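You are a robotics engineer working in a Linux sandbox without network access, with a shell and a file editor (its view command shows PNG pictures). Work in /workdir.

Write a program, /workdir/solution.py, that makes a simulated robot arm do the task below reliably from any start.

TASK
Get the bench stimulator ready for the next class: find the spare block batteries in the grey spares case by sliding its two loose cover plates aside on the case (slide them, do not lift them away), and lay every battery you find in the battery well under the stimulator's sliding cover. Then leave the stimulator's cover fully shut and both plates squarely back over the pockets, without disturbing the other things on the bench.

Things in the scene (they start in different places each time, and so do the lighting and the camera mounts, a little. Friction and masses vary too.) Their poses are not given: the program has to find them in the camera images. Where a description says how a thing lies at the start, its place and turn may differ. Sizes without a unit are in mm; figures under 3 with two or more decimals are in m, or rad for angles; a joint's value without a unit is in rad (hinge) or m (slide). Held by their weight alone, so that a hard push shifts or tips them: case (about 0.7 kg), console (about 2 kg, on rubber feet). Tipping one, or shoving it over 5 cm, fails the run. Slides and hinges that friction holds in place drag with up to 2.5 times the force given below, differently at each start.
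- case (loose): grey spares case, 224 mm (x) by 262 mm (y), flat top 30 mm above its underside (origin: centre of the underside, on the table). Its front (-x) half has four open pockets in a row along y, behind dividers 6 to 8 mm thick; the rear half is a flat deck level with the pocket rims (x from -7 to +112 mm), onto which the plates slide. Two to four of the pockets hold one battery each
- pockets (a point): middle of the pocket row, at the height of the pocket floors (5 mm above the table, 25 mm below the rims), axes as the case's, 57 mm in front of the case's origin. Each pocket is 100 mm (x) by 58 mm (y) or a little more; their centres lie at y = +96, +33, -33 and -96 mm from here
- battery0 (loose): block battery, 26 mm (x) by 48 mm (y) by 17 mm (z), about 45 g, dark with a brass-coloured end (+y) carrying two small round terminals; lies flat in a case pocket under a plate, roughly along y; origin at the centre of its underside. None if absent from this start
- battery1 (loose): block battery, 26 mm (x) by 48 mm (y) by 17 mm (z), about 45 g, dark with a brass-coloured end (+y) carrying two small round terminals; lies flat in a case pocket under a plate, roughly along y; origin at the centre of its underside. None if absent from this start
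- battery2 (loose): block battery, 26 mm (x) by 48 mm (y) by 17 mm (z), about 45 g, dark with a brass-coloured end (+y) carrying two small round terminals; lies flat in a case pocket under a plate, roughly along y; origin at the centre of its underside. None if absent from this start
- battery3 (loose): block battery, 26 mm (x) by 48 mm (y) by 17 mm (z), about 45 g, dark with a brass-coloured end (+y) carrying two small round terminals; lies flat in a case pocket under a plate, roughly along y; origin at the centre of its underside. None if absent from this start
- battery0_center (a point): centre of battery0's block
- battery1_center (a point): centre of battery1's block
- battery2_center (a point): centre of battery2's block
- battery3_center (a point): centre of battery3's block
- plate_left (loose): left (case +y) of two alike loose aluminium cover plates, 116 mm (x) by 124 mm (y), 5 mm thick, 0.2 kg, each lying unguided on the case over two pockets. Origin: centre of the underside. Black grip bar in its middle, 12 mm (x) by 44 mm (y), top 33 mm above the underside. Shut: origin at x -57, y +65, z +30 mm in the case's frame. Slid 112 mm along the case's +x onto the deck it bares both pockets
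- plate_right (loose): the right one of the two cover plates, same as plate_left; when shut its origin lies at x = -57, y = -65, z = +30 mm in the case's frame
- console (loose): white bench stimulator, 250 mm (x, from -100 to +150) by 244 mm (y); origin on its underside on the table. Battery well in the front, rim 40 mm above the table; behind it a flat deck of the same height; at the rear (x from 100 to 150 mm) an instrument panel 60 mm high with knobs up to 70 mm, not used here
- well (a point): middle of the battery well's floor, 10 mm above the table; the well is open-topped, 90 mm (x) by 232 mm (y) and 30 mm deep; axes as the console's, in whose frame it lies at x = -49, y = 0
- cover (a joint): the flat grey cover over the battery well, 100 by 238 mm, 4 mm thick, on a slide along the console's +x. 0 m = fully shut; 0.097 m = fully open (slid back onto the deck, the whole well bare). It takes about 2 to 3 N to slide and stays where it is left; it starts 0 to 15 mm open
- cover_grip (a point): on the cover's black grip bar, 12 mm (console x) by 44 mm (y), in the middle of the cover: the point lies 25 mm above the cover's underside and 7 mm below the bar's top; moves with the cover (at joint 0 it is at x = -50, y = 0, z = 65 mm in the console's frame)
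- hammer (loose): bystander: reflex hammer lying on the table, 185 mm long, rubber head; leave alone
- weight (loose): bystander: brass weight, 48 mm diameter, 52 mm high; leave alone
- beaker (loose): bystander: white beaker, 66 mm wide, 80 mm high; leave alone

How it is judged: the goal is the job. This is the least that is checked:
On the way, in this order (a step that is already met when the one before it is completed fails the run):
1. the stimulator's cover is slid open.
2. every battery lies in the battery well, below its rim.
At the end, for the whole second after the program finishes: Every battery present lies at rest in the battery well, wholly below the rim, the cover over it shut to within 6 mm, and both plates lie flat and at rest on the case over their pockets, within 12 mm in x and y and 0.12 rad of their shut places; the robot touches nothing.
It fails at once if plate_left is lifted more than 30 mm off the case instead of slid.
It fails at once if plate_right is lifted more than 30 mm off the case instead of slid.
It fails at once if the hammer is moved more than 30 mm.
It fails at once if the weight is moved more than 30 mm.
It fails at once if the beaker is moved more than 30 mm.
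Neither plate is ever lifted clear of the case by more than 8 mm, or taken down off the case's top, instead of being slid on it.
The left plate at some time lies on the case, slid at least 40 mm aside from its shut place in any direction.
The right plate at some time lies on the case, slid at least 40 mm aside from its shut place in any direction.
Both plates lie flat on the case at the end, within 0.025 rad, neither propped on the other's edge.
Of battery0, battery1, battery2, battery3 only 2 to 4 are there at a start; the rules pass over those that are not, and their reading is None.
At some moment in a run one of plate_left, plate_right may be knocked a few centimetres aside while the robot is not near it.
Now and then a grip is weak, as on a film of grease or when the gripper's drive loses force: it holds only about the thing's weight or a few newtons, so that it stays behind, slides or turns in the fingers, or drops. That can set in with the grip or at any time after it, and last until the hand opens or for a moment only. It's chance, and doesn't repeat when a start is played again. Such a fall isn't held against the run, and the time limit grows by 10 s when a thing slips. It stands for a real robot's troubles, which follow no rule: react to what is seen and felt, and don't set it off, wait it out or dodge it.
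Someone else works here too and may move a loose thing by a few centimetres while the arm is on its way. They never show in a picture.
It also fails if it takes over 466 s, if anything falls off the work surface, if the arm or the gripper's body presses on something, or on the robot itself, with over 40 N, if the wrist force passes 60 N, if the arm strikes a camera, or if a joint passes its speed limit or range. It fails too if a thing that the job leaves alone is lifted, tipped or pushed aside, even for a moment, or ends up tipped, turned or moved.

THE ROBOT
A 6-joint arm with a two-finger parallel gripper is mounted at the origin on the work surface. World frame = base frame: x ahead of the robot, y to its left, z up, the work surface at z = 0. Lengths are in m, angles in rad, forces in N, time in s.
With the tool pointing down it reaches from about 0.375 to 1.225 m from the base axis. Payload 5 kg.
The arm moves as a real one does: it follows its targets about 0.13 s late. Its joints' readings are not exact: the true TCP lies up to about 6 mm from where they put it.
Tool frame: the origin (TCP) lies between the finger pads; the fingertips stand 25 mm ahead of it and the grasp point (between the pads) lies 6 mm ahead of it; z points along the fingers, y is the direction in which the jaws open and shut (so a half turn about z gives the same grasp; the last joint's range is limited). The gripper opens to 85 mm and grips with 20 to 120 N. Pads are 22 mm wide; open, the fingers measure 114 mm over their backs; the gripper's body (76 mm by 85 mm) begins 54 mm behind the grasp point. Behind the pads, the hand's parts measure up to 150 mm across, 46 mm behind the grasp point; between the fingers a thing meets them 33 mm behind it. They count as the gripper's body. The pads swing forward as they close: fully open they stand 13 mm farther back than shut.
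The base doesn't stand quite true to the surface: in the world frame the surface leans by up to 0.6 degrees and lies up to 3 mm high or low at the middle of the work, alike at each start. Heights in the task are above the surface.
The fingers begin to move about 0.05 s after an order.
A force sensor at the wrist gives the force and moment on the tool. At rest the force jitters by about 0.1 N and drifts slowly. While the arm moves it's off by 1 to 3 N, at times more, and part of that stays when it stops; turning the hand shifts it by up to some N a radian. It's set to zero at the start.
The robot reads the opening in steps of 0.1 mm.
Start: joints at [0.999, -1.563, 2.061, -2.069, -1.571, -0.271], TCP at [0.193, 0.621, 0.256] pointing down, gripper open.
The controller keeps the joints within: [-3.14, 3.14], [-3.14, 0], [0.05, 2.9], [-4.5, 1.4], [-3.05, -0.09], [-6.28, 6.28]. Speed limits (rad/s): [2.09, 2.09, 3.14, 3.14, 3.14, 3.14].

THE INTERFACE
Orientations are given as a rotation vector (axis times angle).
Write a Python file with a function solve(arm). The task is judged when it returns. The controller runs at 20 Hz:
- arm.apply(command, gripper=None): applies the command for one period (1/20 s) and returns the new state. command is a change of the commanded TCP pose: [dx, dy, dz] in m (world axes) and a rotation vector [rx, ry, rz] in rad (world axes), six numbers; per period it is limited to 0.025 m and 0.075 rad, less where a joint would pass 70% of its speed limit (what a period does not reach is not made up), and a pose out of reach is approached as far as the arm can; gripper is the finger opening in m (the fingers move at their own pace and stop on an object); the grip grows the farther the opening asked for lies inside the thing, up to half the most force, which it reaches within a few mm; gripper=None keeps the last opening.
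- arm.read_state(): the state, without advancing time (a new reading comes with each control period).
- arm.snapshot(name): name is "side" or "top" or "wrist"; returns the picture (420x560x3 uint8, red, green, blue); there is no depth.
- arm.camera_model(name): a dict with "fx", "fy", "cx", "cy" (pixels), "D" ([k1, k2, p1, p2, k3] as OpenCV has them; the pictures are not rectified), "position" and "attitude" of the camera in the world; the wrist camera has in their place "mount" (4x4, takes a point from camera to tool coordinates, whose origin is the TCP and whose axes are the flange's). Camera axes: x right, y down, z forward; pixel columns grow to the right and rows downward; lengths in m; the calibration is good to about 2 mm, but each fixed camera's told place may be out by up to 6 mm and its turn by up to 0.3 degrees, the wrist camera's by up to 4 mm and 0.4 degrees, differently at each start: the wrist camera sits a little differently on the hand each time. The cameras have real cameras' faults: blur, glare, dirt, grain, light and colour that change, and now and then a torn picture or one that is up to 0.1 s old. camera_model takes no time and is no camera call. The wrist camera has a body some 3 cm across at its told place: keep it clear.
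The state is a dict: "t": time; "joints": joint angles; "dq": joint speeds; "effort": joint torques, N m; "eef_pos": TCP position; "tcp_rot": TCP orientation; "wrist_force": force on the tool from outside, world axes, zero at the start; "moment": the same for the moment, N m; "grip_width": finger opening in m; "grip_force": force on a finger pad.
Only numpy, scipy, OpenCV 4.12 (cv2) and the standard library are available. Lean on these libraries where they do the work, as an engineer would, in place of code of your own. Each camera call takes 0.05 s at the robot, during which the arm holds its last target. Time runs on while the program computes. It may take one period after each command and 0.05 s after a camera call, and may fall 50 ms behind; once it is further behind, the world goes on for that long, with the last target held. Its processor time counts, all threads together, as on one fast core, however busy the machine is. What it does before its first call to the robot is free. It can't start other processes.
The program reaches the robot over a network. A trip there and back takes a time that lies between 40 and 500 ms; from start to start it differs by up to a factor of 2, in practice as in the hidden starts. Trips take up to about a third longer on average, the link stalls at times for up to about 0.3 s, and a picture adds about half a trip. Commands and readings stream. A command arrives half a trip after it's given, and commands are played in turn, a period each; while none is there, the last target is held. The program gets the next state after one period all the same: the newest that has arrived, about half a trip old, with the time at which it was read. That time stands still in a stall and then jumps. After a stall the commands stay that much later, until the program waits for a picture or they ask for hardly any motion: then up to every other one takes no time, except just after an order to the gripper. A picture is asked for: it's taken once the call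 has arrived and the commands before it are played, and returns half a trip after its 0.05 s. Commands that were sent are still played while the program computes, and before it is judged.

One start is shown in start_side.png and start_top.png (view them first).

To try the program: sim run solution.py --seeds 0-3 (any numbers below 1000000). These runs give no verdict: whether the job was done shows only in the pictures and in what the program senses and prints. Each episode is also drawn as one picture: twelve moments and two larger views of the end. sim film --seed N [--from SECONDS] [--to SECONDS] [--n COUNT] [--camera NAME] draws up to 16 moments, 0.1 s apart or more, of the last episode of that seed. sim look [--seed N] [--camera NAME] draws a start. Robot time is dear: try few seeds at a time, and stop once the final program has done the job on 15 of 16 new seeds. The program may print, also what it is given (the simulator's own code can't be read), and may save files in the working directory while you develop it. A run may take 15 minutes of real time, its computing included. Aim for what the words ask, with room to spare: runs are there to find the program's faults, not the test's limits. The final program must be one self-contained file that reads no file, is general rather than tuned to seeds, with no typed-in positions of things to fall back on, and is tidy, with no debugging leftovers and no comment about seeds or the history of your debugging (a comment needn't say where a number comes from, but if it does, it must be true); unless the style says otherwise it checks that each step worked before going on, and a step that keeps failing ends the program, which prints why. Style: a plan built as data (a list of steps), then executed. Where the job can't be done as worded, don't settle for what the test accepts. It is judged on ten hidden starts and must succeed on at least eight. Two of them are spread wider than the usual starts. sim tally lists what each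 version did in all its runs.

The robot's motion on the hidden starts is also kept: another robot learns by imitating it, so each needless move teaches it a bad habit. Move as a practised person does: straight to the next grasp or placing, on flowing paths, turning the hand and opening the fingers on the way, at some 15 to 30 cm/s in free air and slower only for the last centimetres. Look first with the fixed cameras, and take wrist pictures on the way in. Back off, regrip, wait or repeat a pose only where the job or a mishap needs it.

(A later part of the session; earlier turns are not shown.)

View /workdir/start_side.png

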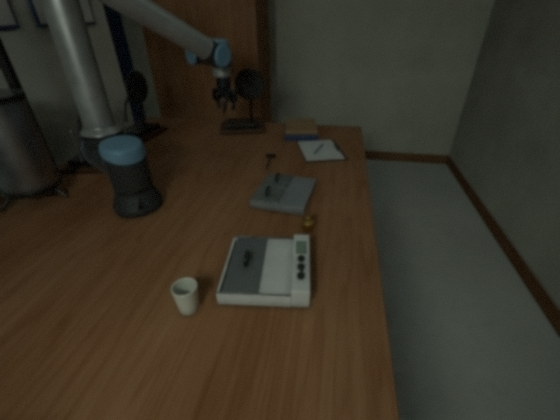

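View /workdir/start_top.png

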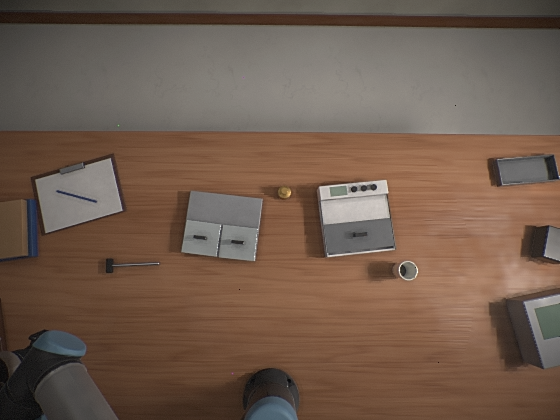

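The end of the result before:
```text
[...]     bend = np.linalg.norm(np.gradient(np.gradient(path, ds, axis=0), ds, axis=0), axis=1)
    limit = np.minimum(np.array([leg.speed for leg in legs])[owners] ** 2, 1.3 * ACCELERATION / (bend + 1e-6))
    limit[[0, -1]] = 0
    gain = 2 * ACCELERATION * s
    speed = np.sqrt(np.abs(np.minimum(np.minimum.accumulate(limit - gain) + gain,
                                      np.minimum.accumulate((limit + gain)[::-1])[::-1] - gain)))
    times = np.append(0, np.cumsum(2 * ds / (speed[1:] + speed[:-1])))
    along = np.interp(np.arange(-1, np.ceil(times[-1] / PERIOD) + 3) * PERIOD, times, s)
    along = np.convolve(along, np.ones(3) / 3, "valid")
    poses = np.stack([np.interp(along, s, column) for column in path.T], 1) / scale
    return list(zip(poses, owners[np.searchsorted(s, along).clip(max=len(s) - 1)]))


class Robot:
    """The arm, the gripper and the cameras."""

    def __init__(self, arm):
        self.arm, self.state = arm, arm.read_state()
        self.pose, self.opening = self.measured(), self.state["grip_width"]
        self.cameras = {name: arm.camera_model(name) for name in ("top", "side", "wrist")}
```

View /workdir/pics/part_22_115.png

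View /workdir/pics/part_23_115.png

```bash
cd /workdir && sed -n 343,490p solution.py
```

```bash
cd /workdir && sed -n 755,1120p solution.py
```

```bash
cd /workdir && sed -n 1120,1456p solution.py
```

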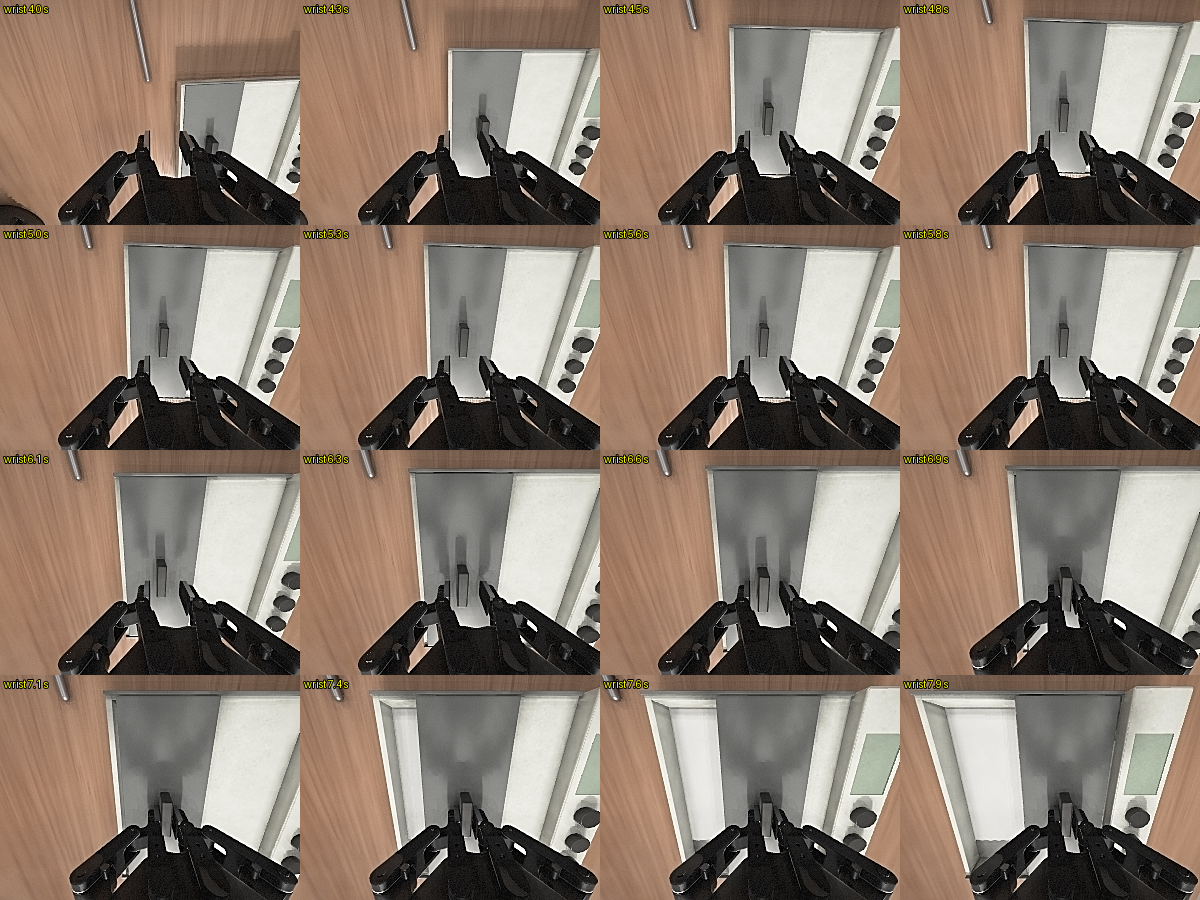

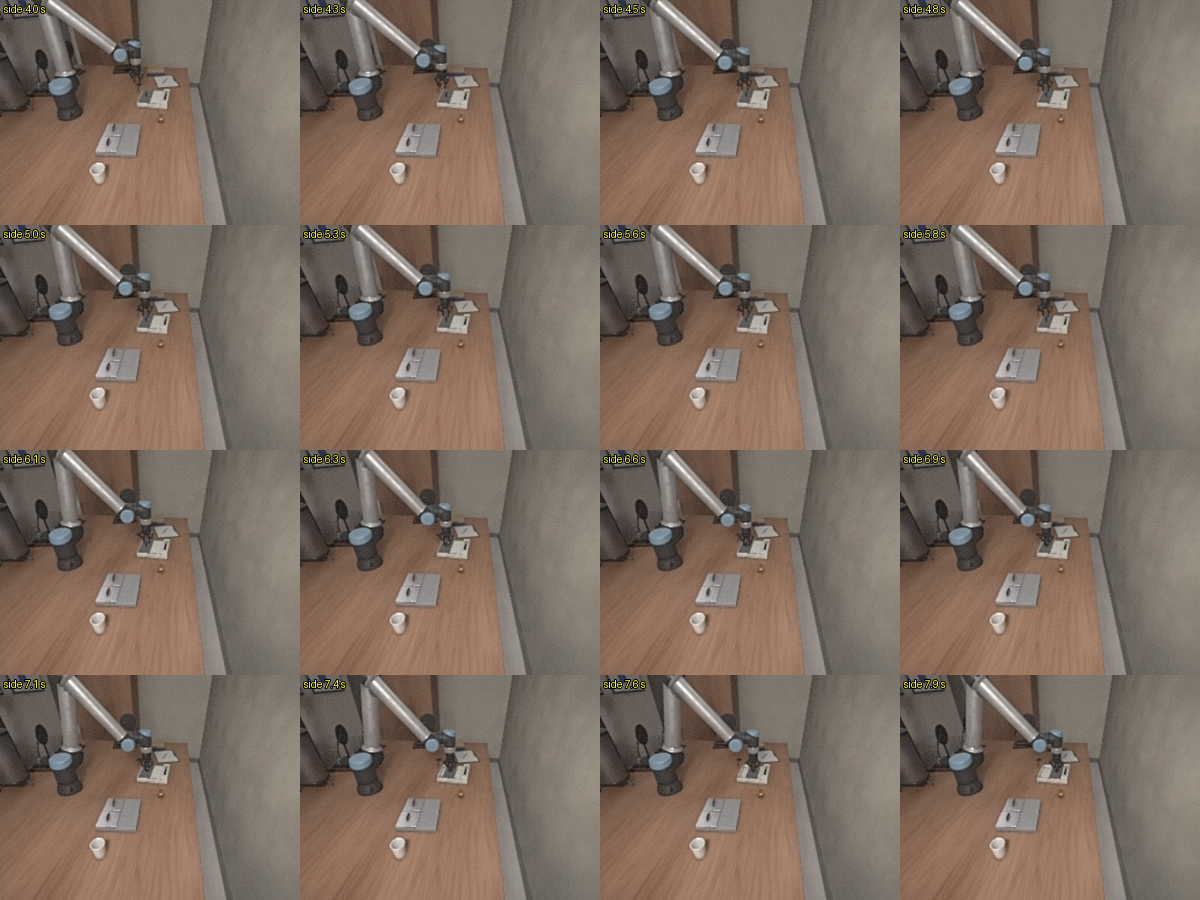

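```text

    def unblocked(self, points, bodies):
        clear = np.ones(len(points), bool)
        for shape, pose in bodies:
            start = to_local(pose, points)[:, None]
            ray = to_local(pose, self.position) - start + 1e-9
            a = (shape.boxes[:, 0::2] + 0.2 * MM - start) / ray
            b = (shape.boxes[:, 1::2] - 0.2 * MM - start) / ray
            enter, leave = np.minimum(a, b).max(2), np.maximum(a, b).min(2)
            clear &= ~((leave > enter) & (leave > 0)).any(1)
        return clear

    def sees(self, points, bodies):
        return (self.sample(self.free, self.project(points)[None])[0] > 0) & self.unblocked(points, bodies)

    def showing(self, bodies):
        """For each piece of the bodies' edges, whether it shows from this side."""
        facing = [np.einsum("nfk,nk->nf", shape.faces, to_local(pose, self.position) - shape.points) > 0
                  for shape, pose in bodies]
        return np.concatenate([f[:, 0] != f[:, 1] for f in facing])

    def trace(self, pieces):
        """Each piece's middle, half length and outward normal in the picture."""
        middle = self.project(pieces.points)
        half = self.project(pieces.points + pieces.spans) - middle
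        normal = half[:, ::-1] * [-1, 1] / (np.linalg.norm(half, axis=1, keepdims=True) + 1e-9)
        out = self.project(pieces.points + pieces.outward * MM) - middle
        return middle, half, np.where((normal * out).sum(1, keepdims=True) < 0, -normal, normal)


def pieces_of(bodies, keep=slice(None)):
    parts = []
    for i, (shape, pose) in enumerate(bodies):
        turn = rotation(pose).T
        parts.append((shape.points @ turn + pose[:3], shape.spans @ turn, shape.outward @ turn,
                      shape.cues, np.full(len(shape.cues), i)))
    return Pieces(*(np.concatenate(column)[keep] for column in zip(*parts)))


def scan(view, bodies, shifts, tolerance, blockers=(), most=80):
    """How well (0 to 1) the bodies' edges lie on the picture's, to `tolerance` pixels, after each shift."""
    keep = np.flatnonzero(view.showing(bodies) & view.unblocked(pieces_of(bodies).points, [*bodies, *blockers]))
    if len(keep) < 6:
        return np.zeros(len(shifts))
    pieces = pieces_of(bodies, keep[np.unique(np.linspace(0, len(keep) - 1, most).astype(int))])
    base, moved = np.float32((pieces.points - view.position) @ view.attitude), np.float32(shifts @ view.attitude)
    u, v = view.pixels(*(base[:, k, None] + moved[:, k] for k in range(3)))
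    du, dv = np.float32(view.trace(pieces)[2].T[..., None] * tolerance)
    outer, inner = (cv2.remap(view.masked, u + s * du, v + s * dv, cv2.INTER_NEAREST, borderValue=(np.nan,) * 2)
                    for s in (1, -1))
    bright, warm, leak = np.float32(pieces.cues.T[..., None])
    change = outer - inner
    change = change[..., 0] * bright + change[..., 1] * warm
    change = np.maximum(change, -leak * change)
    return np.where(np.isnan(change), np.float32(0.15), change / (change + 1.2)).mean(0)


def search(view, build, q, at, reach, turn, pick=slice(None), rise=0.0):
    """q with the shift, rise and turn (parameters `at`) that best fit the picked bodies of build(q)."""
    axes = rotation(q[:4]).T if at[0] > 0 else np.eye(3)
    for reach, cell, turn, notch, rise, tolerance in ((reach, 0.004, turn, 0.04, rise, 2.5),
                                                      (0.0045, 0.0015, 0.026, 0.013, rise / 3, 1.3)):
        shifts = np.vstack([grid(reach, cell) + z * Z for z in steps(rise, cell)])
        best = (-np.inf, q)
        for angle in steps(turn, notch):
            trial = q.copy()
            trial[at[2]] += angle
            bodies = build(trial)
            scores = (scan(view, bodies[pick], shifts @ axes, tolerance, bodies)
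                      - 0.5 * np.linalg.norm(shifts, axis=1) - 0.06 * abs(angle))
            if scores.max() > best[0]:
                trial[[at[0], at[1], 2]] += shifts[scores.argmax()]
                best = (scores.max(), trial)
        q = best[1]
    return q


# `share` and `count`: per body, the part of its visible pieces that lie on an edge, and their number.
Fit = namedtuple("Fit", "q share count")


def refine(view, build, q, spread, blockers=(), widths=(3, 2.5, 2, 1.5)):
    """Fits the parameters q of build(q) to the nearest edges; `spread` is how far each may be off."""
    start, spread = np.array(q, float), np.array(spread, float)
    q, offsets = start.copy(), np.arange(-7, 7.1, 0.5)
    for i, width in enumerate(widths):
        bodies = build(q)
        if i % 2 == 0:
            keep = view.showing(bodies) & view.sees(pieces_of(bodies).points, [*bodies, *blockers])
        if keep.sum() < 6:
            return Fit(start, np.zeros(len(bodies)), np.zeros(len(bodies), int))
        pieces = pieces_of(bodies, keep)
        middle, half, normal = view.trace(pieces)
        patch = (middle[:, None, None] + offsets[:, None, None] * normal[:, None, None]
                 + np.linspace(-0.8, 0.8, 5)[:, None] * half[:, None, None])
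        profile = np.einsum("noc,nc->no", view.sample(view.shades, patch).mean(2), pieces.cues[:, :2])
        slope = 2 * ndimage.gaussian_filter1d(profile, 1.2, axis=1, order=1)
        slope = np.maximum(slope, -pieces.cues[:, 2:] * slope)
        slope *= view.sample(view.free, patch[:, :, 2])
        before, peak, after = slope[:, :-2], slope[:, 1:-1], slope[:, 2:]
        strength = peak / (peak + 0.3) * ((peak >= before) & (peak > after) & (peak > 0.06))
        k = np.arange(len(middle)), (strength * np.exp(-0.5 * (offsets[1:-1] / width) ** 2)).argmax(1)
        miss = offsets[1:-1][k[1]] + np.clip(
            0.25 * (before[k] - after[k]) / np.minimum(before[k] - 2 * peak[k] + after[k], -1e-6), -0.5, 0.5)
        jacobian = np.stack([((view.project(pieces_of(build(q + 1e-5 * e), keep).points) - middle) * normal).sum(1)
                             for e in np.eye(len(q))], 1) / 1e-5
        step = np.zeros(len(q))
        for _ in range(4):
            weight = strength[k] / (1 + ((miss - jacobian @ step) / (0.7 * width)) ** 2) ** 2
            step = np.linalg.solve(jacobian.T @ (weight[:, None] * jacobian) + np.diag(spread ** -2),
                                   jacobian.T @ (weight * miss) + (start - q) / spread ** 2)
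        q = q + step
    hit = (np.abs(miss - jacobian @ step) < 1.4) & (strength[k] > 0.25)
    count = np.bincount(pieces.owner, minlength=len(bodies))
    return Fit(q, np.bincount(pieces.owner, hit, len(bodies)) / np.maximum(count, 1), count)


def fit_cover(view, q, spread):
    """Finds the cover near where q has it, unless it plainly shows elsewhere on its slide."""
    slides = np.arange(COVER_SHUT - 2 * MM, COVER_OPEN + 3 * MM, MM)
    scores = scan(view, console_bodies(q)[1:], (slides - q[4])[:, None] * rotation(q[:4])[:, 0], 1.5)
    near, anywhere = (refine(view, console_bodies, np.append(q[:4], slides[choice.argmax()]), [*spread, 0.003])
                      for choice in (scores * (np.abs(slides - q[4]) < 0.009), scores))
    return anywhere if anywhere.share[1] > max(0.5, near.share[1] + 0.15) else near


def fit_console(view, q, reach, rise):
    """Finds the console up to `reach` beside and `rise` above or below where q has it, and its cover."""
    spread = [0.005, 0.005, 0.001 + rise / 3, 0.03]
    q = search(view, console_bodies, q, [0, 1, 3], reach, 0.28, slice(0, 1), rise)
    q[:4] = refine(view, lambda pose: [(CONSOLE, pose)], q[:4], spread, console_bodies(q)[1:]).q
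    return fit_cover(view, q, spread)


def fit_case(view, expected, reach, rise):
    """Finds the case, with the plates' help or else without, and each plate wherever it has got to."""
    fits = []
    for pick in (slice(None), slice(0, 1)):
        q = search(view, case_bodies, expected, [0, 1, 3], reach, 0.28, pick, rise)
        for i in (0, 1):
            if view.sees(pieces_of(case_bodies(q)[i + 1:i + 2]).points, []).mean() > 0.3:
                q = search(view, case_bodies, q, [4 + 3 * i, 5 + 3 * i, 6 + 3 * i], 0.072, 0.4, slice(i + 1, i + 2))
        plates = [pose for _, pose in case_bodies(q)[1:]]
        q = search(view, case_bodies, q, [0, 1, 3], 0.012, 0.08, slice(0, 1))
        q[4:] = np.ravel([relative(q[:4], plate)[[0, 1, 3]] for plate in plates])
        fits.append(refine(view, case_bodies, q, [0.005, 0.005, 0.001 + rise / 3, 0.03] + [0.003, 0.003, 0.03] * 2))
        if fits[-1].share[0] > 0.75:
            break
```

```text
    """The arm, the gripper and the cameras."""

    def __init__(self, arm):
        self.arm, self.state = arm, arm.read_state()
        self.pose, self.opening = self.measured(), self.state["grip_width"]
        self.cameras = {name: arm.camera_model(name) for name in ("top", "side", "wrist")}
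        self.mount_error = np.zeros(3)

    def measured(self):
        jaws = Rotation.from_rotvec(self.state["tcp_rot"]).apply(Y)
        return np.append(self.state["eef_pos"], np.arctan2(jaws[1], jaws[0]))

    def command(self, pose, opening=None):
        change = pose - self.pose
        order = None if opening == self.opening else opening
        self.state = self.arm.apply([*change[:3], 0.0, 0.0, change[3]], gripper=order)
        self.pose, self.opening = pose, self.opening if order is None else order

    def hold(self, periods, opening=None):
        for _ in range(periods):
            self.command(self.pose, opening)

    def grip(self, opening):
        """Once the arm has caught up, sets the fingers' opening and gives them time to get there."""
        self.hold(2)
        self.hold(2 + int(np.ceil(abs(opening - self.opening) / 0.007)), opening)

    def empty(self):
        """Whether the fingers have closed as far as they were told to without meeting anything."""
        return abs(self.state["grip_width"] - self.opening) < 0.3 * MM and self.state["grip_force"] < 1

    def move(self, legs, holding=False, force_limit=np.inf, yielding=False):
        """Runs through the legs; stops at a knock or, when holding something, on losing it.

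        A yielding hand gives way in height, so that it only rests on what it slides.
        """
        rest, give = self.state["wrist_force"], 0.0
        for pose, i in trajectory(self.pose, legs):
            stride = pose - self.pose
            self.command(raised(pose, give), legs[i].opening)
            force = self.state["wrist_force"] - rest
            if yielding:
                give += 0.002 * MM * (force[2] - 1.5)
            if np.linalg.norm(force) > force_limit:
                for back in np.linspace(self.pose, raised(self.measured(), 0.0 if yielding else 0.008), 6)[1:]:
                    self.command(back)
                raise Setback("the hand ran into something")
            if holding and self.empty():
                where = self.measured()
                for share in (0.8, 0.6, 0.4, 0.2):
                    self.command(self.pose + share * stride * [1, 1, stride[2] > 0, 1])
                raise Dropped(where)

    def fly(self, pose, opening=None, holding=False):
        """Goes to a pose above the things, first rising clear of them, and keeps away from the arm's base."""
        start, legs = self.pose, []
        if start[2] < TRAVEL_HEIGHT - 0.015:
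            rise = (pose[2] if holding else TRAVEL_HEIGHT) - start[2]
            start = raised(start, rise)
            legs.append(Leg(start, NEAR if holding else FREE, min(0.05, 0.6 * rise)))
        nearest = min(np.linspace(start, pose, 21)[3:-3], key=lambda p: np.hypot(*p[:2]))
        radius, wanted = np.hypot(*nearest[:2]), min(INNER_REACH, np.hypot(*start[:2]), np.hypot(*pose[:2]))
        if radius < wanted - 0.02:
            nearest[:2] *= (wanted + 0.02) / radius
            legs.append(Leg(nearest, FREE, 0.2, opening))
        self.move([*legs, Leg(pose, opening=opening)], holding)

    def descend(self, pose, straight, opening=None, holding=False):
        """Goes down to a pose, the last `straight` metres of it vertically."""
        self.move([Leg(raised(pose, straight), NEAR, 0.4 * straight, opening),
                   Leg(raised(pose, 0.014), NEAR), Leg(pose, GENTLE)], holding, force_limit=12)

    def touch_down(self, depth):
        """Creeps down, at most by `depth`, until the fingertips press lightly on something."""
        self.catch_up()
        rest = self.state["wrist_force"][2]
        for pose in np.linspace(self.pose, raised(self.pose, -depth), int(depth / (0.06 * MM))):
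            self.command(pose)
            if self.state["wrist_force"][2] - rest > 3:
                self.command(np.array([*pose[:2], self.state["eef_pos"][2] - 0.3 * MM, pose[3]]))
                self.catch_up()
                return
        raise Setback("the fingertips met nothing")

    def fixed_view(self, name):
        model = self.cameras[name]
        return View(self.arm.snapshot(name), model, Rotation.from_rotvec(model["attitude"]).as_matrix(),
                    model["position"])

    def catch_up(self, settle=3):
        """Lets the arm come to rest and the readings catch up with it; returns the wrist picture taken then."""
        for periods in (settle, 4):
            self.hold(periods)
            image, self.state = self.arm.snapshot("wrist"), self.arm.read_state()
            if (np.abs(self.measured() - self.pose) < [0.002, 0.002, 0.002, 0.01]).all():
                break
        else:
            self.pose = self.measured()     # the controller has cut a move short
        return image

    def photograph(self, settle):
        image, model, hand = self.catch_up(settle), self.cameras["wrist"], self.measured()
        tool = Rotation.from_rotvec(self.state["tcp_rot"]).as_matrix()
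        return View(image, model, tool @ model["mount"][:3, :3],
                    to_world(hand, -self.mount_error) + tool @ model["mount"][:3, 3])

    def wrist_view(self, settle=3, held=None):
        """A wrist picture with the hand, and the battery it holds, blanked out."""
        view, hand = self.photograph(settle), self.measured()
        boxes = [corners(box) for box in hand_boxes(self.state["grip_width"])]
        if held is not None:
            boxes.append(np.vstack([battery_corners(held) + d for d in corners((-3, 3, -4, 4, -6, 2)) * MM]))
        return view.blanking([to_world(hand, points) for points in boxes])

    def calibrate(self):
        """Corrects the wrist camera's told place from where it sees the open pads."""
        pads, shifts = open_pads(), grid(0.007, MM)
        for _ in range(3):
            view, hand = self.photograph(settle=0), self.measured()
            guess = shifts[scan(view, [(pads, hand)], shifts @ rotation(hand).T, 1.5).argmax()]
            fit = refine(view, lambda q: [(pads, compose(hand, [*q, 0]))], guess, [0.003] * 3,
                         widths=(3, 3, 2, 2, 1.5, 1.5))
            if fit.share[0] > 0.65:
                self.mount_error = fit.q
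                return
        print("The pads do not show clearly; going on with the wrist camera's told place.")


# ------------------------------------------------------------------------ grasps and placings

def hand_clearance(pose, bodies, opening=0.0, width=0.0):
    """The least distance in plan from the hand to the bodies while its pads close from `opening` to `width`."""
    w, tip = opening / 2, pose[2] - tip_reach(opening)
    room = np.inf
    for x0, x1, y, bottom in ((width / 2, w + 0.008, 0.011, tip - 0.002), (w + 0.008, w + 0.0145, 0.009, tip + 0.006),
                              (0.0, 0.075, 0.020, pose[2] + 0.038), (0.0, 0.043, 0.040, pose[2] + 0.046)):
        xs, ys = (np.linspace(a, b, 2 + int((b - a) / 0.005)) for a, b in ((x0, x1), (-y, y)))
        points = np.array(list(itertools.product(np.append(-xs, xs), ys, [0.0])))
        gaps, tops = plan_gaps(to_world(pose, points), bodies)
        room = gaps[:, tops > bottom].min(initial=room)
    return room


def nearest_turn(axis, yaw):
    """The hand's yaw nearest to `yaw` at which the jaws travel along the axis."""
    return yaw + (np.arctan2(axis[1], axis[0]) - yaw + np.pi / 2) % np.pi - np.pi / 2


LEAST_ROOM = 0.001
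Grasp = namedtuple("Grasp", "pose opening width room")


def choose_grasp(battery, bodies, yaw):
    """The grasp from above with most room to spare, preferring the block's middle and its short sides."""
    best, best_score = None, -np.inf
    for axis, width in zip(rotation(battery).T, BLOCK_SIZE):
        if abs(axis[2]) > 0.6:
            continue
        middle = np.array([*battery[:2], battery[2] - 0.005 + tip_reach(width), nearest_turn(axis, yaw)])
        for along, rise, spare, aside in itertools.product(
                (0, 0.007, -0.007, 0.014, -0.014), (0, 0.005), (0.009, 0.007, 0.005, 0.003), (0, 0.002, -0.002)):
            if width > 0.04 and abs(along) > 0.01:
                continue
            cost = 0.2 * abs(along) + 0.4 * rise + 0.1 * abs(aside) + 0.002 * (width > 0.04)
            if spare - abs(aside) - cost <= best_score:
                continue
            pose, opening = compose(middle, [aside, along, rise, 0]), width + 2 * spare
            room = min(hand_clearance(pose, bodies, opening, width), spare - abs(aside))
            if room - cost > best_score:
                best, best_score = Grasp(pose, opening, width, room), room - cost
    return best


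def choose_push(battery, bodies, yaw):
    """Start and end pose for the shut fingers to tip an upright battery over towards the most room."""
    thin, top = rotation(battery)[:, 2], battery_corners(battery)[:, 2].max()
    turn = nearest_turn(thin, yaw)
    middle, options = np.array([*battery[:2], top - 0.009 + tip_reach(0.0), turn]), []
    for way in (1, -1):
        start, end = (compose(middle, [way * x, 0, 0, 0]) for x in (-0.028, 0.010))
        ahead = to_world(middle, box_points((12, 56, -13, 13), (0, 0), 0, 12) * [way, 1, 1])
        gaps, tops = plan_gaps(ahead, bodies)
        free = (gaps[:, tops > top - 0.04] > 0).all(1).reshape(12, 12).all(1)
        fits = min(hand_clearance(pose, bodies) for pose in (start, end)) > LEAST_ROOM
        options.append((fits, np.cumprod(free).sum(), start, end))
    fits, _, start, end = max(options, key=lambda option: option[:2])
    if not fits:
        raise Setback("there is no room to tip the upright battery over")
    return start, end


def choose_drag(batteries, scene, yaw):
    """Where the shut fingers should press one of these hemmed-in batteries, and the shift that best frees one."""
    best, best_room = None, LEAST_ROOM
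    for battery in batteries:
        rest = without(batteries, battery)
        bodies = scene + [as_obstacle(b) for b in rest]
        body = to_world(battery, np.vstack([box_points(BLOCK, (2, 2), z) for z in (-7, 7)]))
        height = battery_corners(battery)[:, 2].max() + tip_reach(0.0)
        for shift in sorted(grid(0.028, 0.007), key=np.linalg.norm)[1:]:
            gaps, tops = plan_gaps(np.vstack([body + shift * share for share in (0.25, 0.5, 0.75, 1)]), bodies)
            if (gaps[:, tops > body[:, 2].min() + 0.003] < 0).any():
                continue
            moved = battery + np.pad(shift, (0, 3))
            room = max([choose_grasp(moved, bodies, yaw).room]
                       + [choose_grasp(b, scene + [as_obstacle(moved)], yaw).room for b in rest])
            for lead, turn in itertools.product((0, 0.004, 0.008), (np.pi / 2, 0)):
                across = rotation([0, 0, 0, battery[3] + turn])[:, 0]
                start = np.array([*battery[:2] + lead * shift[:2] / np.linalg.norm(shift), height,
                                  nearest_turn(across, yaw)])
                if room > best_room + 0.5 * MM and LEAST_ROOM < min(
                        hand_clearance(pose, bodies) for pose in (start, start + np.append(shift, 0))):
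                    best, best_room = (start, np.append(shift, 0)), room
    if best is None:
        raise Setback("there is no room for the fingers beside the battery")
    return best


def free_stretches(batteries):
    """The free stretches (y0, y1) of the well, from left to right, between the batteries in it."""
    taken = sorted(((p[:, 1].max(), p[:, 1].min()) for p in map(battery_corners, batteries)), reverse=True)
    ends = [WELL[3] * MM, *itertools.chain(*taken), WELL[2] * MM]
    return list(zip(ends[1::2], ends[0::2]))


def places(stretch, length=0.048):
    return max(0, int((stretch[1] - stretch[0] - 0.002) / (length + 0.003)))


def choose_place(batteries, length, to_come):
    """Where along the well to lay a battery so that those to come, this one included, lie evenly."""
    for need in (max(length, 0.048), max(length, 0.028)):
        for y0, y1 in free_stretches(batteries):
            if n := min(to_come, places((y0, y1), need)):
                return y1 - min((y1 - y0 - n * need) / (n + 1), 0.03) - need / 2
    raise Setback("there is no room left in the well")


# ----------------------------------------------------------------------------------- the job

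BAR_WIDTH, BAR_OPENING, BATTERY_OPENING = 0.012, 0.036, 0.044
BATTERY_GRIP = 0.012
LIGHT_SQUEEZE = 0.0008      # what meets something unforeseen gives way between the pads
COVER_PLAY = 0.001          # the fingers only cage the cover's bar: a firm grip would lift and drag the console
FINGER_ROOM = np.vstack([corners((-33, 33, -8, 8, 0, 0)), corners(BLOCK)]) * MM      # round a battery
SIDES = ("left", "right")


def pocket_of(battery):
    return int(np.argmin([abs((pocket[2] + pocket[3]) / 2 * MM - battery[1]) for pocket in POCKETS]))


def lies_in_well(battery):
    return within(WELL, battery) and battery_corners(battery)[:, 2].max() < (WELL[5] - 1) * MM


def plate_corners(place):
    return to_world([*place[:2], 0, place[2]], corners(PLATE_SLAB) * MM)


class Job:
    """What is known of the things, and the actions on them."""

    def __init__(self, arm):
        self.robot = Robot(arm)
        self.console = self.case = None             # parameters, as for console_bodies and case_bodies
        self.height_known = set()
        self.unseen = set(range(len(POCKETS)))      # pockets not yet looked into
        self.astray = set()                         # plates that did not show where they should have
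        self.in_case, self.in_well = [], []         # battery poses in the case's and the console's frame
        self.stray = None                           # world pose of a battery that fell elsewhere
        self.lost = []                              # places where a missing battery was last known
        self.held = None                            # pose in the hand of the battery being carried
        self.weight = []                            # the brass weight as a body, once seen from near
        self.checked = False

    # ---- goals

    def located(self):
        return self.case is not None

    def cover_at(self, slide):
        return abs(self.console[4] - slide) < (0.003 if slide == COVER_SHUT else 0.006)

    def plates(self):
        return self.case[4:].reshape(2, 3)

    def leaves_room(self, place):
        """Whether a plate there bares the pockets not yet looked into and lets the fingers at every battery."""
        row = widened(POCKET_ROW, -2)
        wanted = [box_points(POCKETS[k], (15, 5), 0) for k in self.unseen]
        wanted += [to_world(b[:4], FINGER_ROOM).clip(row.min(0), row.max(0)) for b in self.in_case]
        return all(overlap(plate_corners(place), points) < 1 for points in wanted)

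    def plate_clear(self, i, margin=0.0):
        return not (self.unseen and i in self.astray) and self.leaves_room(self.plates()[i] - margin * X)

    def plate_shut(self, i, margin=0.0):
        off = np.abs(self.plates()[i] - PLATES_SHUT[i]) * [1, 1, 0.12]
        return i not in self.astray and off.max() < 0.006 - margin

    def all_stowed(self):
        return (not (self.unseen or self.in_case or self.lost) and self.stray is None and self.held is None
                and all(map(lies_in_well, self.in_well)))

    # ---- looking

    def scene(self):
        return case_bodies(self.case) + console_bodies(self.console) + self.weight

    def locate(self):
        """Finds the case and the console roughly, with the top camera or else with the side one."""
        found = {}
        for camera in ("top", "side"):
            view = self.robot.fixed_view(camera)
            matches = [(*spot(view, name), name) for name in PLAN_VIEWS if name not in found]
            for match, pose, name in sorted(matches, key=lambda m: -m[0]):
                if match > 0.45 and all(np.linalg.norm(pose[:2] - other[:2]) > 0.2 for other in found.values()):
                    found[name] = pose
            if len(found) == len(PLAN_VIEWS):
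                self.robot.calibrate()
                self.case, self.console = np.append(found["case"], PLATES_SHUT), np.append(found["console"], 0.007)
                return
        raise Setback("the fixed cameras do not show both the case and the stimulator")

    def known(self, but=None):
        """World poses of the batteries in the case and in the well."""
        return ([compose(self.case[:4], b) for b in without(self.in_case, but)]
                + [compose(self.console[:4], b) for b in self.in_well])

    def look(self, name, fitter, local, opening, shares=(0.6,)):
        """Goes to a pose over the case or the console and finds it anew, from higher up if need be.

        `shares` says how much of the edges of its first bodies must show.
        """
        q = getattr(self, name)
        for rise in (0.0, 0.0, 0.08):
            self.robot.fly(raised(compose(q[:4], local), rise), opening, self.held is not None)
            if self.held is not None:
                self.ease_grip()
            view = self.robot.wrist_view(held=self.held)
            fit = fitter(view, q, 0.064 + rise / 2, 0.0 if name in self.height_known else 0.008)
            if (fit.share[:len(shares)] > shares).all() and fit.count[0] > 25:
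                self.height_known.add(name)
                return view, fit
        raise Setback(f"the wrist camera does not show the {name} clearly")

    def look_at_case(self, local, opening):
        """Updates the case, the plates and the pockets that show; returns which plates showed."""
        view, fit = self.look("case", fit_case, local, opening)
        plates = fit.q[4:].reshape(2, 3)
        in_place = np.abs(plates - self.plates())[:, :2].max(1) < 0.004
        shown = (fit.share[1:] > np.where(in_place, 0.5, 0.6)) & (fit.count[1:] > 20)
        self.case = np.append(fit.q[:4], np.where(shown[:, None], plates, self.plates()))
        bodies = case_bodies(self.case)
        for i, plate in enumerate(bodies[1:]):
            if shown[i]:
                self.astray.discard(i)
            elif view.sees(pieces_of([plate]).points, []).mean() > 0.6:
                self.astray.add(i)
        found = batteries_in(view, bodies, POCKET_ROW, self.in_case)
        for k, pocket in enumerate(POCKETS):
            here = [b for b in found if pocket_of(b) == k]
            bare = view.sees(to_world(self.case[:4], box_points(pocket, (20, 6), 22)), bodies).mean() > 0.95
            if here or bare and not self.astray:
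                self.unseen.discard(k)
```

```text
                self.unseen.discard(k)
            if here:
                elsewhere = [b for b in self.in_case if pocket_of(b) != k]
                if len(elsewhere + here) > len(self.in_case):
                    self.lost = self.lost[1:]
                self.in_case = elsewhere + here
        return shown

    def look_at_console(self, local, opening, cover=False):
        """Updates the console, its cover if asked, and the batteries that show in the well; returns the view."""
        view, fit = self.look("console", fit_console, local, opening, (0.6, 0.45) if cover else (0.6,))
        base = fit.q[:4]
        self.console = fit.q if cover else np.append(base, self.console[4])
        if self.in_well and self.cover_at(COVER_OPEN):
            found = batteries_in(view, console_bodies(self.console), WELL, self.in_well)
            gaps = np.array([[np.linalg.norm(a[:2] - b[:2]) for b in found] for a in self.in_well])
            matches = dict(zip(*linear_sum_assignment(gaps)))
            expected, self.in_well = self.in_well, []
            for i, battery in enumerate(expected):
                shows = self.held is None and view.sees(battery_corners(compose(base, battery)), []).all()
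                if i in matches and (shows or gaps[i, matches[i]] < 0.025):
                    self.in_well.append(found[matches[i]])
                elif shows:
                    self.lost.append(to_world(base, battery[:3]))
                else:
                    self.in_well.append(battery)
        return view

    def look_at_plate(self, i):
        x, y, _ = self.plates()[i]
        for aside, height in ((-0.025, TRAVEL_HEIGHT), (-0.045, 0.19), (-0.06, 0.27)):
            if self.look_at_case([x, y + aside, height, 0], BAR_OPENING)[i]:
                return
        raise Setback(f"the {SIDES[i]} plate is not to be seen lying on the case")

    def look_into_pocket(self, place, aside=0.0, height=TRAVEL_HEIGHT):
        self.look_at_case([place[0] + aside, place[1] - 0.020, height, 0], BATTERY_OPENING)
        self.require_plates_clear()

    def look_over_pockets(self, opening):
        return self.look_at_case([-0.057, -0.058, 0.175, 0], opening)

    def fallen_in(self, view):
        """The pose of a battery in the picture that is none of those known, or None."""
        known, bench = self.known(), (self.case[2] + self.console[2]) / 2
        scene, best = self.scene() + [as_obstacle(b) for b in known], Sighting(None, LEAST_MERIT, 1.0)
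        for patch in brass_anywhere(view.blanking([to_world(b, widened(BAND, 2)) for b in known])):
            place = view.at_height(patch.pixel, bench + 0.03)
            area = patch.mask.sum() * ((place - view.position) @ view.attitude[:, 2] / view.model["fx"] / MM) ** 2
            if area > 900 and plan_gaps(place, scene)[0].min() > 0:
                self.weight = [(WEIGHT, np.array([*place[:2], bench, 0.0]))]
            elif 60 < area < 900 and merit(best) < 0.33:
                seen = fallen_battery(view, patch, scene, bench)
                if merit(seen) > merit(best) and view.sees(battery_corners(seen.pose), []).mean() > 0.7:
                    best = seen
        return best.pose

    def find_lost(self):
        """Looks for a missing battery: in the pocket over which it was lost, if any, then round about."""
        place, missing = to_local(self.case[:4], self.lost[0]), len(self.lost)
        if within(POCKET_ROW, place):
            self.unseen.add(pocket_of(place))
            self.look_into_pocket(place)
            if len(self.lost) < missing:
                return
        x, y = self.lost[0][:2]
        for dx, dy, z in ((0, -0.04, 0.18), (0, 0.08, 0.24), (0, -0.18, 0.24), (0.1, -0.06, 0.24), (-0.04, -0.06, 0.3)):
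            self.robot.fly(np.array([x + dx, y + dy, z, self.case[3]]), BATTERY_OPENING)
            battery = self.fallen_in(self.robot.wrist_view())
            if battery is not None:
                break
        else:
            raise Setback("a battery that fell is nowhere to be seen")
        del self.lost[0]
        in_case, in_well = relative(self.case[:4], battery), relative(self.console[:4], battery)
        room = sum(map(places, free_stretches(self.in_well + [in_well])))
        if lies_in_well(in_well) and room >= len(self.in_case) + len(self.lost):
            self.in_well.append(in_well)
        elif within(POCKET_ROW, in_case) and in_case[2] < 0.019:
            self.in_case.append(in_case)
        else:
            self.stray = battery

    # ---- sliding

    def slide_cover(self, goal):
        """Slides the cover; before shutting it, looks from where the whole well shows."""
        robot, self.checked = self.robot, False
        aside, height = (-0.045, 0.150) if goal == COVER_SHUT else (-0.015, TRAVEL_HEIGHT)
        self.look_at_console([self.console[4] - 0.050, aside, height, 0], BAR_OPENING, cover=True)
        if goal == COVER_SHUT and not self.all_stowed():
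            raise Setback("not every battery lies in the well")
        if self.cover_at(goal):
            return
        stop = goal - COVER_PLAY - 1.5 * MM if goal == COVER_SHUT else goal + COVER_PLAY
        grip = compose(self.console[:4], [self.console[4] - 0.050, 0, 0.076, 0])
        end = compose(self.console[:4], [stop - 0.050, 0, 0.073, 0])
        short = end + (grip - end) * min(1, 0.008 / np.linalg.norm(grip - end))
        robot.descend(grip, 0.032)
        robot.grip(BAR_WIDTH + 2 * COVER_PLAY)
        try:
            robot.move([Leg(short, SLIDE), Leg(end, GENTLE)], force_limit=30)
        finally:
            robot.grip(BAR_OPENING)
        fit = fit_cover(robot.wrist_view(settle=0), np.append(self.console[:4], goal), [0.0002, 0.002, 0.0002, 0.002])
        if fit.share[1] < 0.45:
            raise Setback("the cover does not show clearly")
        self.console[4] = fit.q[4]
        if not self.cover_at(goal):
            raise Setback(f"the cover stopped {self.console[4] / MM:.0f} mm open")

    def plate_route(self, i, shut):
        """A plate's places on its way: first square in its own lane, unless it nearly is, then along."""
        start, goal = self.plates()[i], (PLATES_SHUT if shut else PLATES_ASIDE)[i]
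        if not shut and not self.leaves_room(goal - FARTHER_ASIDE / 2):
            goal = goal + FARTHER_ASIDE
        if (np.abs(start - goal)[1:] < [0.005, 0.05]).all():
            return [start, goal]
        return [start, np.array([start[0] + np.clip(goal[0] - start[0], -0.004, 0.004), *goal[1:]]), goal]

    def route_free(self, i, route):
        """Whether the plate can take the route without shoving the other one."""
        other, stations = plate_corners(self.plates()[1 - i]), [plate_corners(place) for place in route]
        touching = overlap(stations[0], other)
        return all(overlap(np.vstack(pair), other) < touching + 200 for pair in zip(stations, stations[1:]))

    def slide_plate(self, i, shut):
        """Slides a plate aside or back, or else the other one out of its way."""
        robot, self.checked = self.robot, False
        self.look_at_plate(i)
        if shut and not self.all_stowed():
            raise Setback("a battery is still in the case")
        if (self.plate_shut if shut else self.plate_clear)(i, margin=0.003):
            return
        route = self.plate_route(i, shut)
        if not self.route_free(i, route):
            print(f"The {SIDES[1 - i]} plate is in the way and goes first.")
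            i = 1 - i
            self.look_at_plate(i)
            route = self.plate_route(i, shut)
            if not self.route_free(i, route):
                route = [route[0], np.array([route[0][0], *route[-1][1:]])]
        grip, *poses = (compose(self.case[:4], [x, y, 0.066, a]) for x, y, a in route)
        robot.descend(grip, 0.034)
        robot.grip(BAR_WIDTH - LIGHT_SQUEEZE)
        try:
            robot.move([Leg(pose, SLIDE, 0.012) for pose in poses], holding=True, force_limit=32, yielding=True)
        finally:
            robot.grip(BAR_OPENING)
        self.plates()[i] = route[-1]

    # ---- carrying

    def move_battery(self):
        """Takes one battery to the well, seeing first to any that fell or lies badly."""
        badly = [b for b in self.in_well if not lies_in_well(b)]
        if self.held is None:
            if self.stray is None and badly:
                self.stray = compose(self.console[:4], badly[0])
                self.in_well = without(self.in_well, badly[0])
            if self.stray is not None:
                self.pick_stray()
            elif self.lost:
                self.find_lost()
            else:
                self.pick_from_case()
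        if self.held is not None:
            try:
                self.lay_down()
            except Dropped as dropped:
                self.held = None
                self.lost.append(dropped.where[:3])
                raise

    def next_in_case(self):
        """The nearest battery in the case, leaving one that is hemmed in until last."""
        def order(battery):
            bodies = self.scene() + [as_obstacle(b) for b in self.known(but=battery)]
            grasp = choose_grasp(compose(self.case[:4], battery), bodies, self.case[3])
            return grasp.room < LEAST_ROOM, np.linalg.norm(grasp.pose[:2] - self.robot.pose[:2])

        self.require_plates_clear()
        return min(self.in_case, key=order, default=None)

    def require_plates_clear(self):
        if not (self.plate_clear(0) and self.plate_clear(1)):
            raise Setback("a plate is in the way")

    def pick_from_case(self):
        """Takes the next battery from its pocket, looking a second time from one side should it not show."""
        if self.unseen:
            self.look_over_pockets(BATTERY_OPENING)
        expected = self.next_in_case()
        if expected is None:
            return
        for aside, height in ((0.0, TRAVEL_HEIGHT), (0.05, 0.15)):
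            self.look_into_pocket(expected, aside, height)
            there = [b for b in self.in_case if pocket_of(b) == pocket_of(expected)]
            if all(b is not expected for b in there):       # seen anew
                break
        else:
            self.in_case = without(self.in_case, expected)
            self.unseen.add(pocket_of(expected))
            raise Setback("the battery is not where it was")
        battery = min(there, key=lambda b: abs(b[0] - expected[0]))
        self.pick(compose(self.case[:4], battery), self.known(but=battery))
        self.in_case = without(self.in_case, battery)

    def pick_stray(self):
        """Takes up a fallen battery after a closer look at it."""
        over = choose_grasp(self.stray, self.scene(), self.case[3]).pose
        over[2] = max(TRAVEL_HEIGHT + 0.005, over[2] + 0.07)
        self.robot.fly(compose(over, [0, -0.020, 0, 0]), BATTERY_OPENING)
        battery = self.fallen_in(self.robot.wrist_view())
        if battery is None:
            self.lost.append(self.stray[:3])
            self.stray = None
            raise Setback("the fallen battery is not where it was")
        self.stray = battery
        self.pick(battery, self.known())
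        self.stray = None

    def pick(self, battery, others):
        """Grasps a battery; one that stands on end or is hemmed in is only shifted, to be looked for anew."""
        robot, bodies = self.robot, self.scene() + [as_obstacle(b) for b in others]
        grasp = choose_grasp(battery, bodies, robot.pose[3])
        if abs(rotation(battery)[2, 1]) > 0.95:
            print("A battery stands on end and is tipped over.")
            start, end = choose_push(battery, bodies, robot.pose[3])
            robot.descend(start, 0.025, 0.0)
            robot.move([Leg(end, SLIDE)], force_limit=12)
            self.lost.append(end[:3])
        elif grasp.room < LEAST_ROOM:
            print("A battery is hemmed in and is drawn clear.")
            beside = [b for b in others if np.linalg.norm(b[:2] - battery[:2]) < 0.045]
            start, shift = choose_drag([battery, *beside], self.scene(), robot.pose[3])
            robot.descend(raised(start, 0.003), 0.04, 0.0)
            robot.touch_down(0.008)
            robot.move([Leg(robot.pose + shift, GENTLE / 2)], force_limit=20, yielding=True)
            self.lost.append(robot.pose[:3])
        else:
            robot.descend(grasp.pose, 0.045, grasp.opening)
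            robot.grip(BATTERY_GRIP)
            self.held = relative(grasp.pose, battery) * [0, 1, 1, 1, 1, 1]

    def ease_grip(self):
        """Over the well, lightens the grip for setting down; the picture then shows if the battery still sits."""
        width = BLOCK_SIZE[np.abs(BLOCK_SIZE - self.robot.state["grip_width"]).argmin()]
        self.robot.hold(1, width - LIGHT_SQUEEZE)

    def lay_down(self):
        """Carries the battery to the well and lays it beside those already there."""
        def place(drop):
            points = battery_corners(self.held)
            y = choose_place(self.in_well, np.ptp(points[:, 1]), 1 + len(self.in_case) + len(self.lost))
            x, z = (WELL[0] + WELL[1]) / 2 * MM, WELL[4] * MM + drop
            return np.array([x, y - self.held[1], z - points[:, 2].min(), 0])

        robot = self.robot
        view = self.look_at_console(place(0.087) - [0, 0.012, 0, 0], None)
        if robot.state["grip_force"] < 0.5:
            raise Dropped(robot.pose)
        self.held, slipped = held_battery(view.whole, robot.measured(), self.held)
        pose = compose(self.console[:4], place(0.004 if slipped else 0.002))
        if slipped:
            # The hold is tested again just above the floor, lest the fingertips come down on a dropped battery.
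            robot.descend(raised(pose, 0.012), 0.038, holding=True)
            robot.catch_up()
            robot.move([Leg(pose, GENTLE)], holding=True, force_limit=12)
        else:
            robot.descend(pose, 0.05, holding=True)
        robot.grip(robot.state["grip_width"] + 0.011)
        self.in_well.append(compose(place(0.0), self.held))
        self.held = None

    def check(self):
        """Rises clear and looks at both plates."""
        shown = self.look_over_pockets(BAR_OPENING)
        self.checked = shown.all() and self.plate_shut(0) and self.plate_shut(1) and self.all_stowed()


# ---------------------------------------------------------------------------------- the plan

# `needs` names earlier steps whose goals must still hold; `tries` bounds how often the step may act.
Step = namedtuple("Step", "name done act needs tries", defaults=((), 6))
MOST_SETBACKS_IN_A_ROW = 4


def make_plan(job):
    return [
        Step("find the case and the stimulator", job.located, job.locate, tries=3),
        Step("open the cover", partial(job.cover_at, COVER_OPEN), partial(job.slide_cover, COVER_OPEN)),
        Step("slide the left plate aside", partial(job.plate_clear, 0), partial(job.slide_plate, 0, shut=False)),
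        Step("slide the right plate aside", partial(job.plate_clear, 1), partial(job.slide_plate, 1, shut=False)),
        Step("lay the batteries in the well", job.all_stowed, job.move_battery,
             needs=("open the cover", "slide the left plate aside", "slide the right plate aside"), tries=24),
        Step("shut the cover", partial(job.cover_at, COVER_SHUT), partial(job.slide_cover, COVER_SHUT),
             needs=("lay the batteries in the well",)),
        Step("slide the left plate back", partial(job.plate_shut, 0), partial(job.slide_plate, 0, shut=True),
             needs=("lay the batteries in the well",)),
        Step("slide the right plate back", partial(job.plate_shut, 1), partial(job.slide_plate, 1, shut=True),
             needs=("lay the batteries in the well",)),
        Step("check the plates", lambda: job.checked, job.check,
             needs=("lay the batteries in the well", "slide the left plate back", "slide the right plate back")),
    ]


def execute(plan):
    """Works through the plan, going back to any step that a later one needs and that has come undone."""
    names = [step.name for step in plan]
    index, tried, setbacks = 0, Counter(), []
    while index < len(plan):
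        step = plan[index]
        if step.done():
            index += 1
        elif undone := [name for name in step.needs if not plan[names.index(name)].done()]:
            index = names.index(undone[0])
        elif tried[step.name] == step.tries or len(setbacks) == MOST_SETBACKS_IN_A_ROW:
            print(f"Stopped: could not {step.name}: {setbacks[-1] if setbacks else 'it keeps coming undone'}.")
            return False
        else:
            tried[step.name] += 1
            try:
                step.act()
                setbacks.clear()
            except Setback as setback:
                setbacks.append(setback)
                print(f"Setback in '{step.name}': {setback}.")
    return True


def solve(arm):
    job = Job(arm)
    if execute(make_plan(job)):
        print(f"Done: {len(job.in_well)} batteries in the well, the cover and both plates shut.")
```

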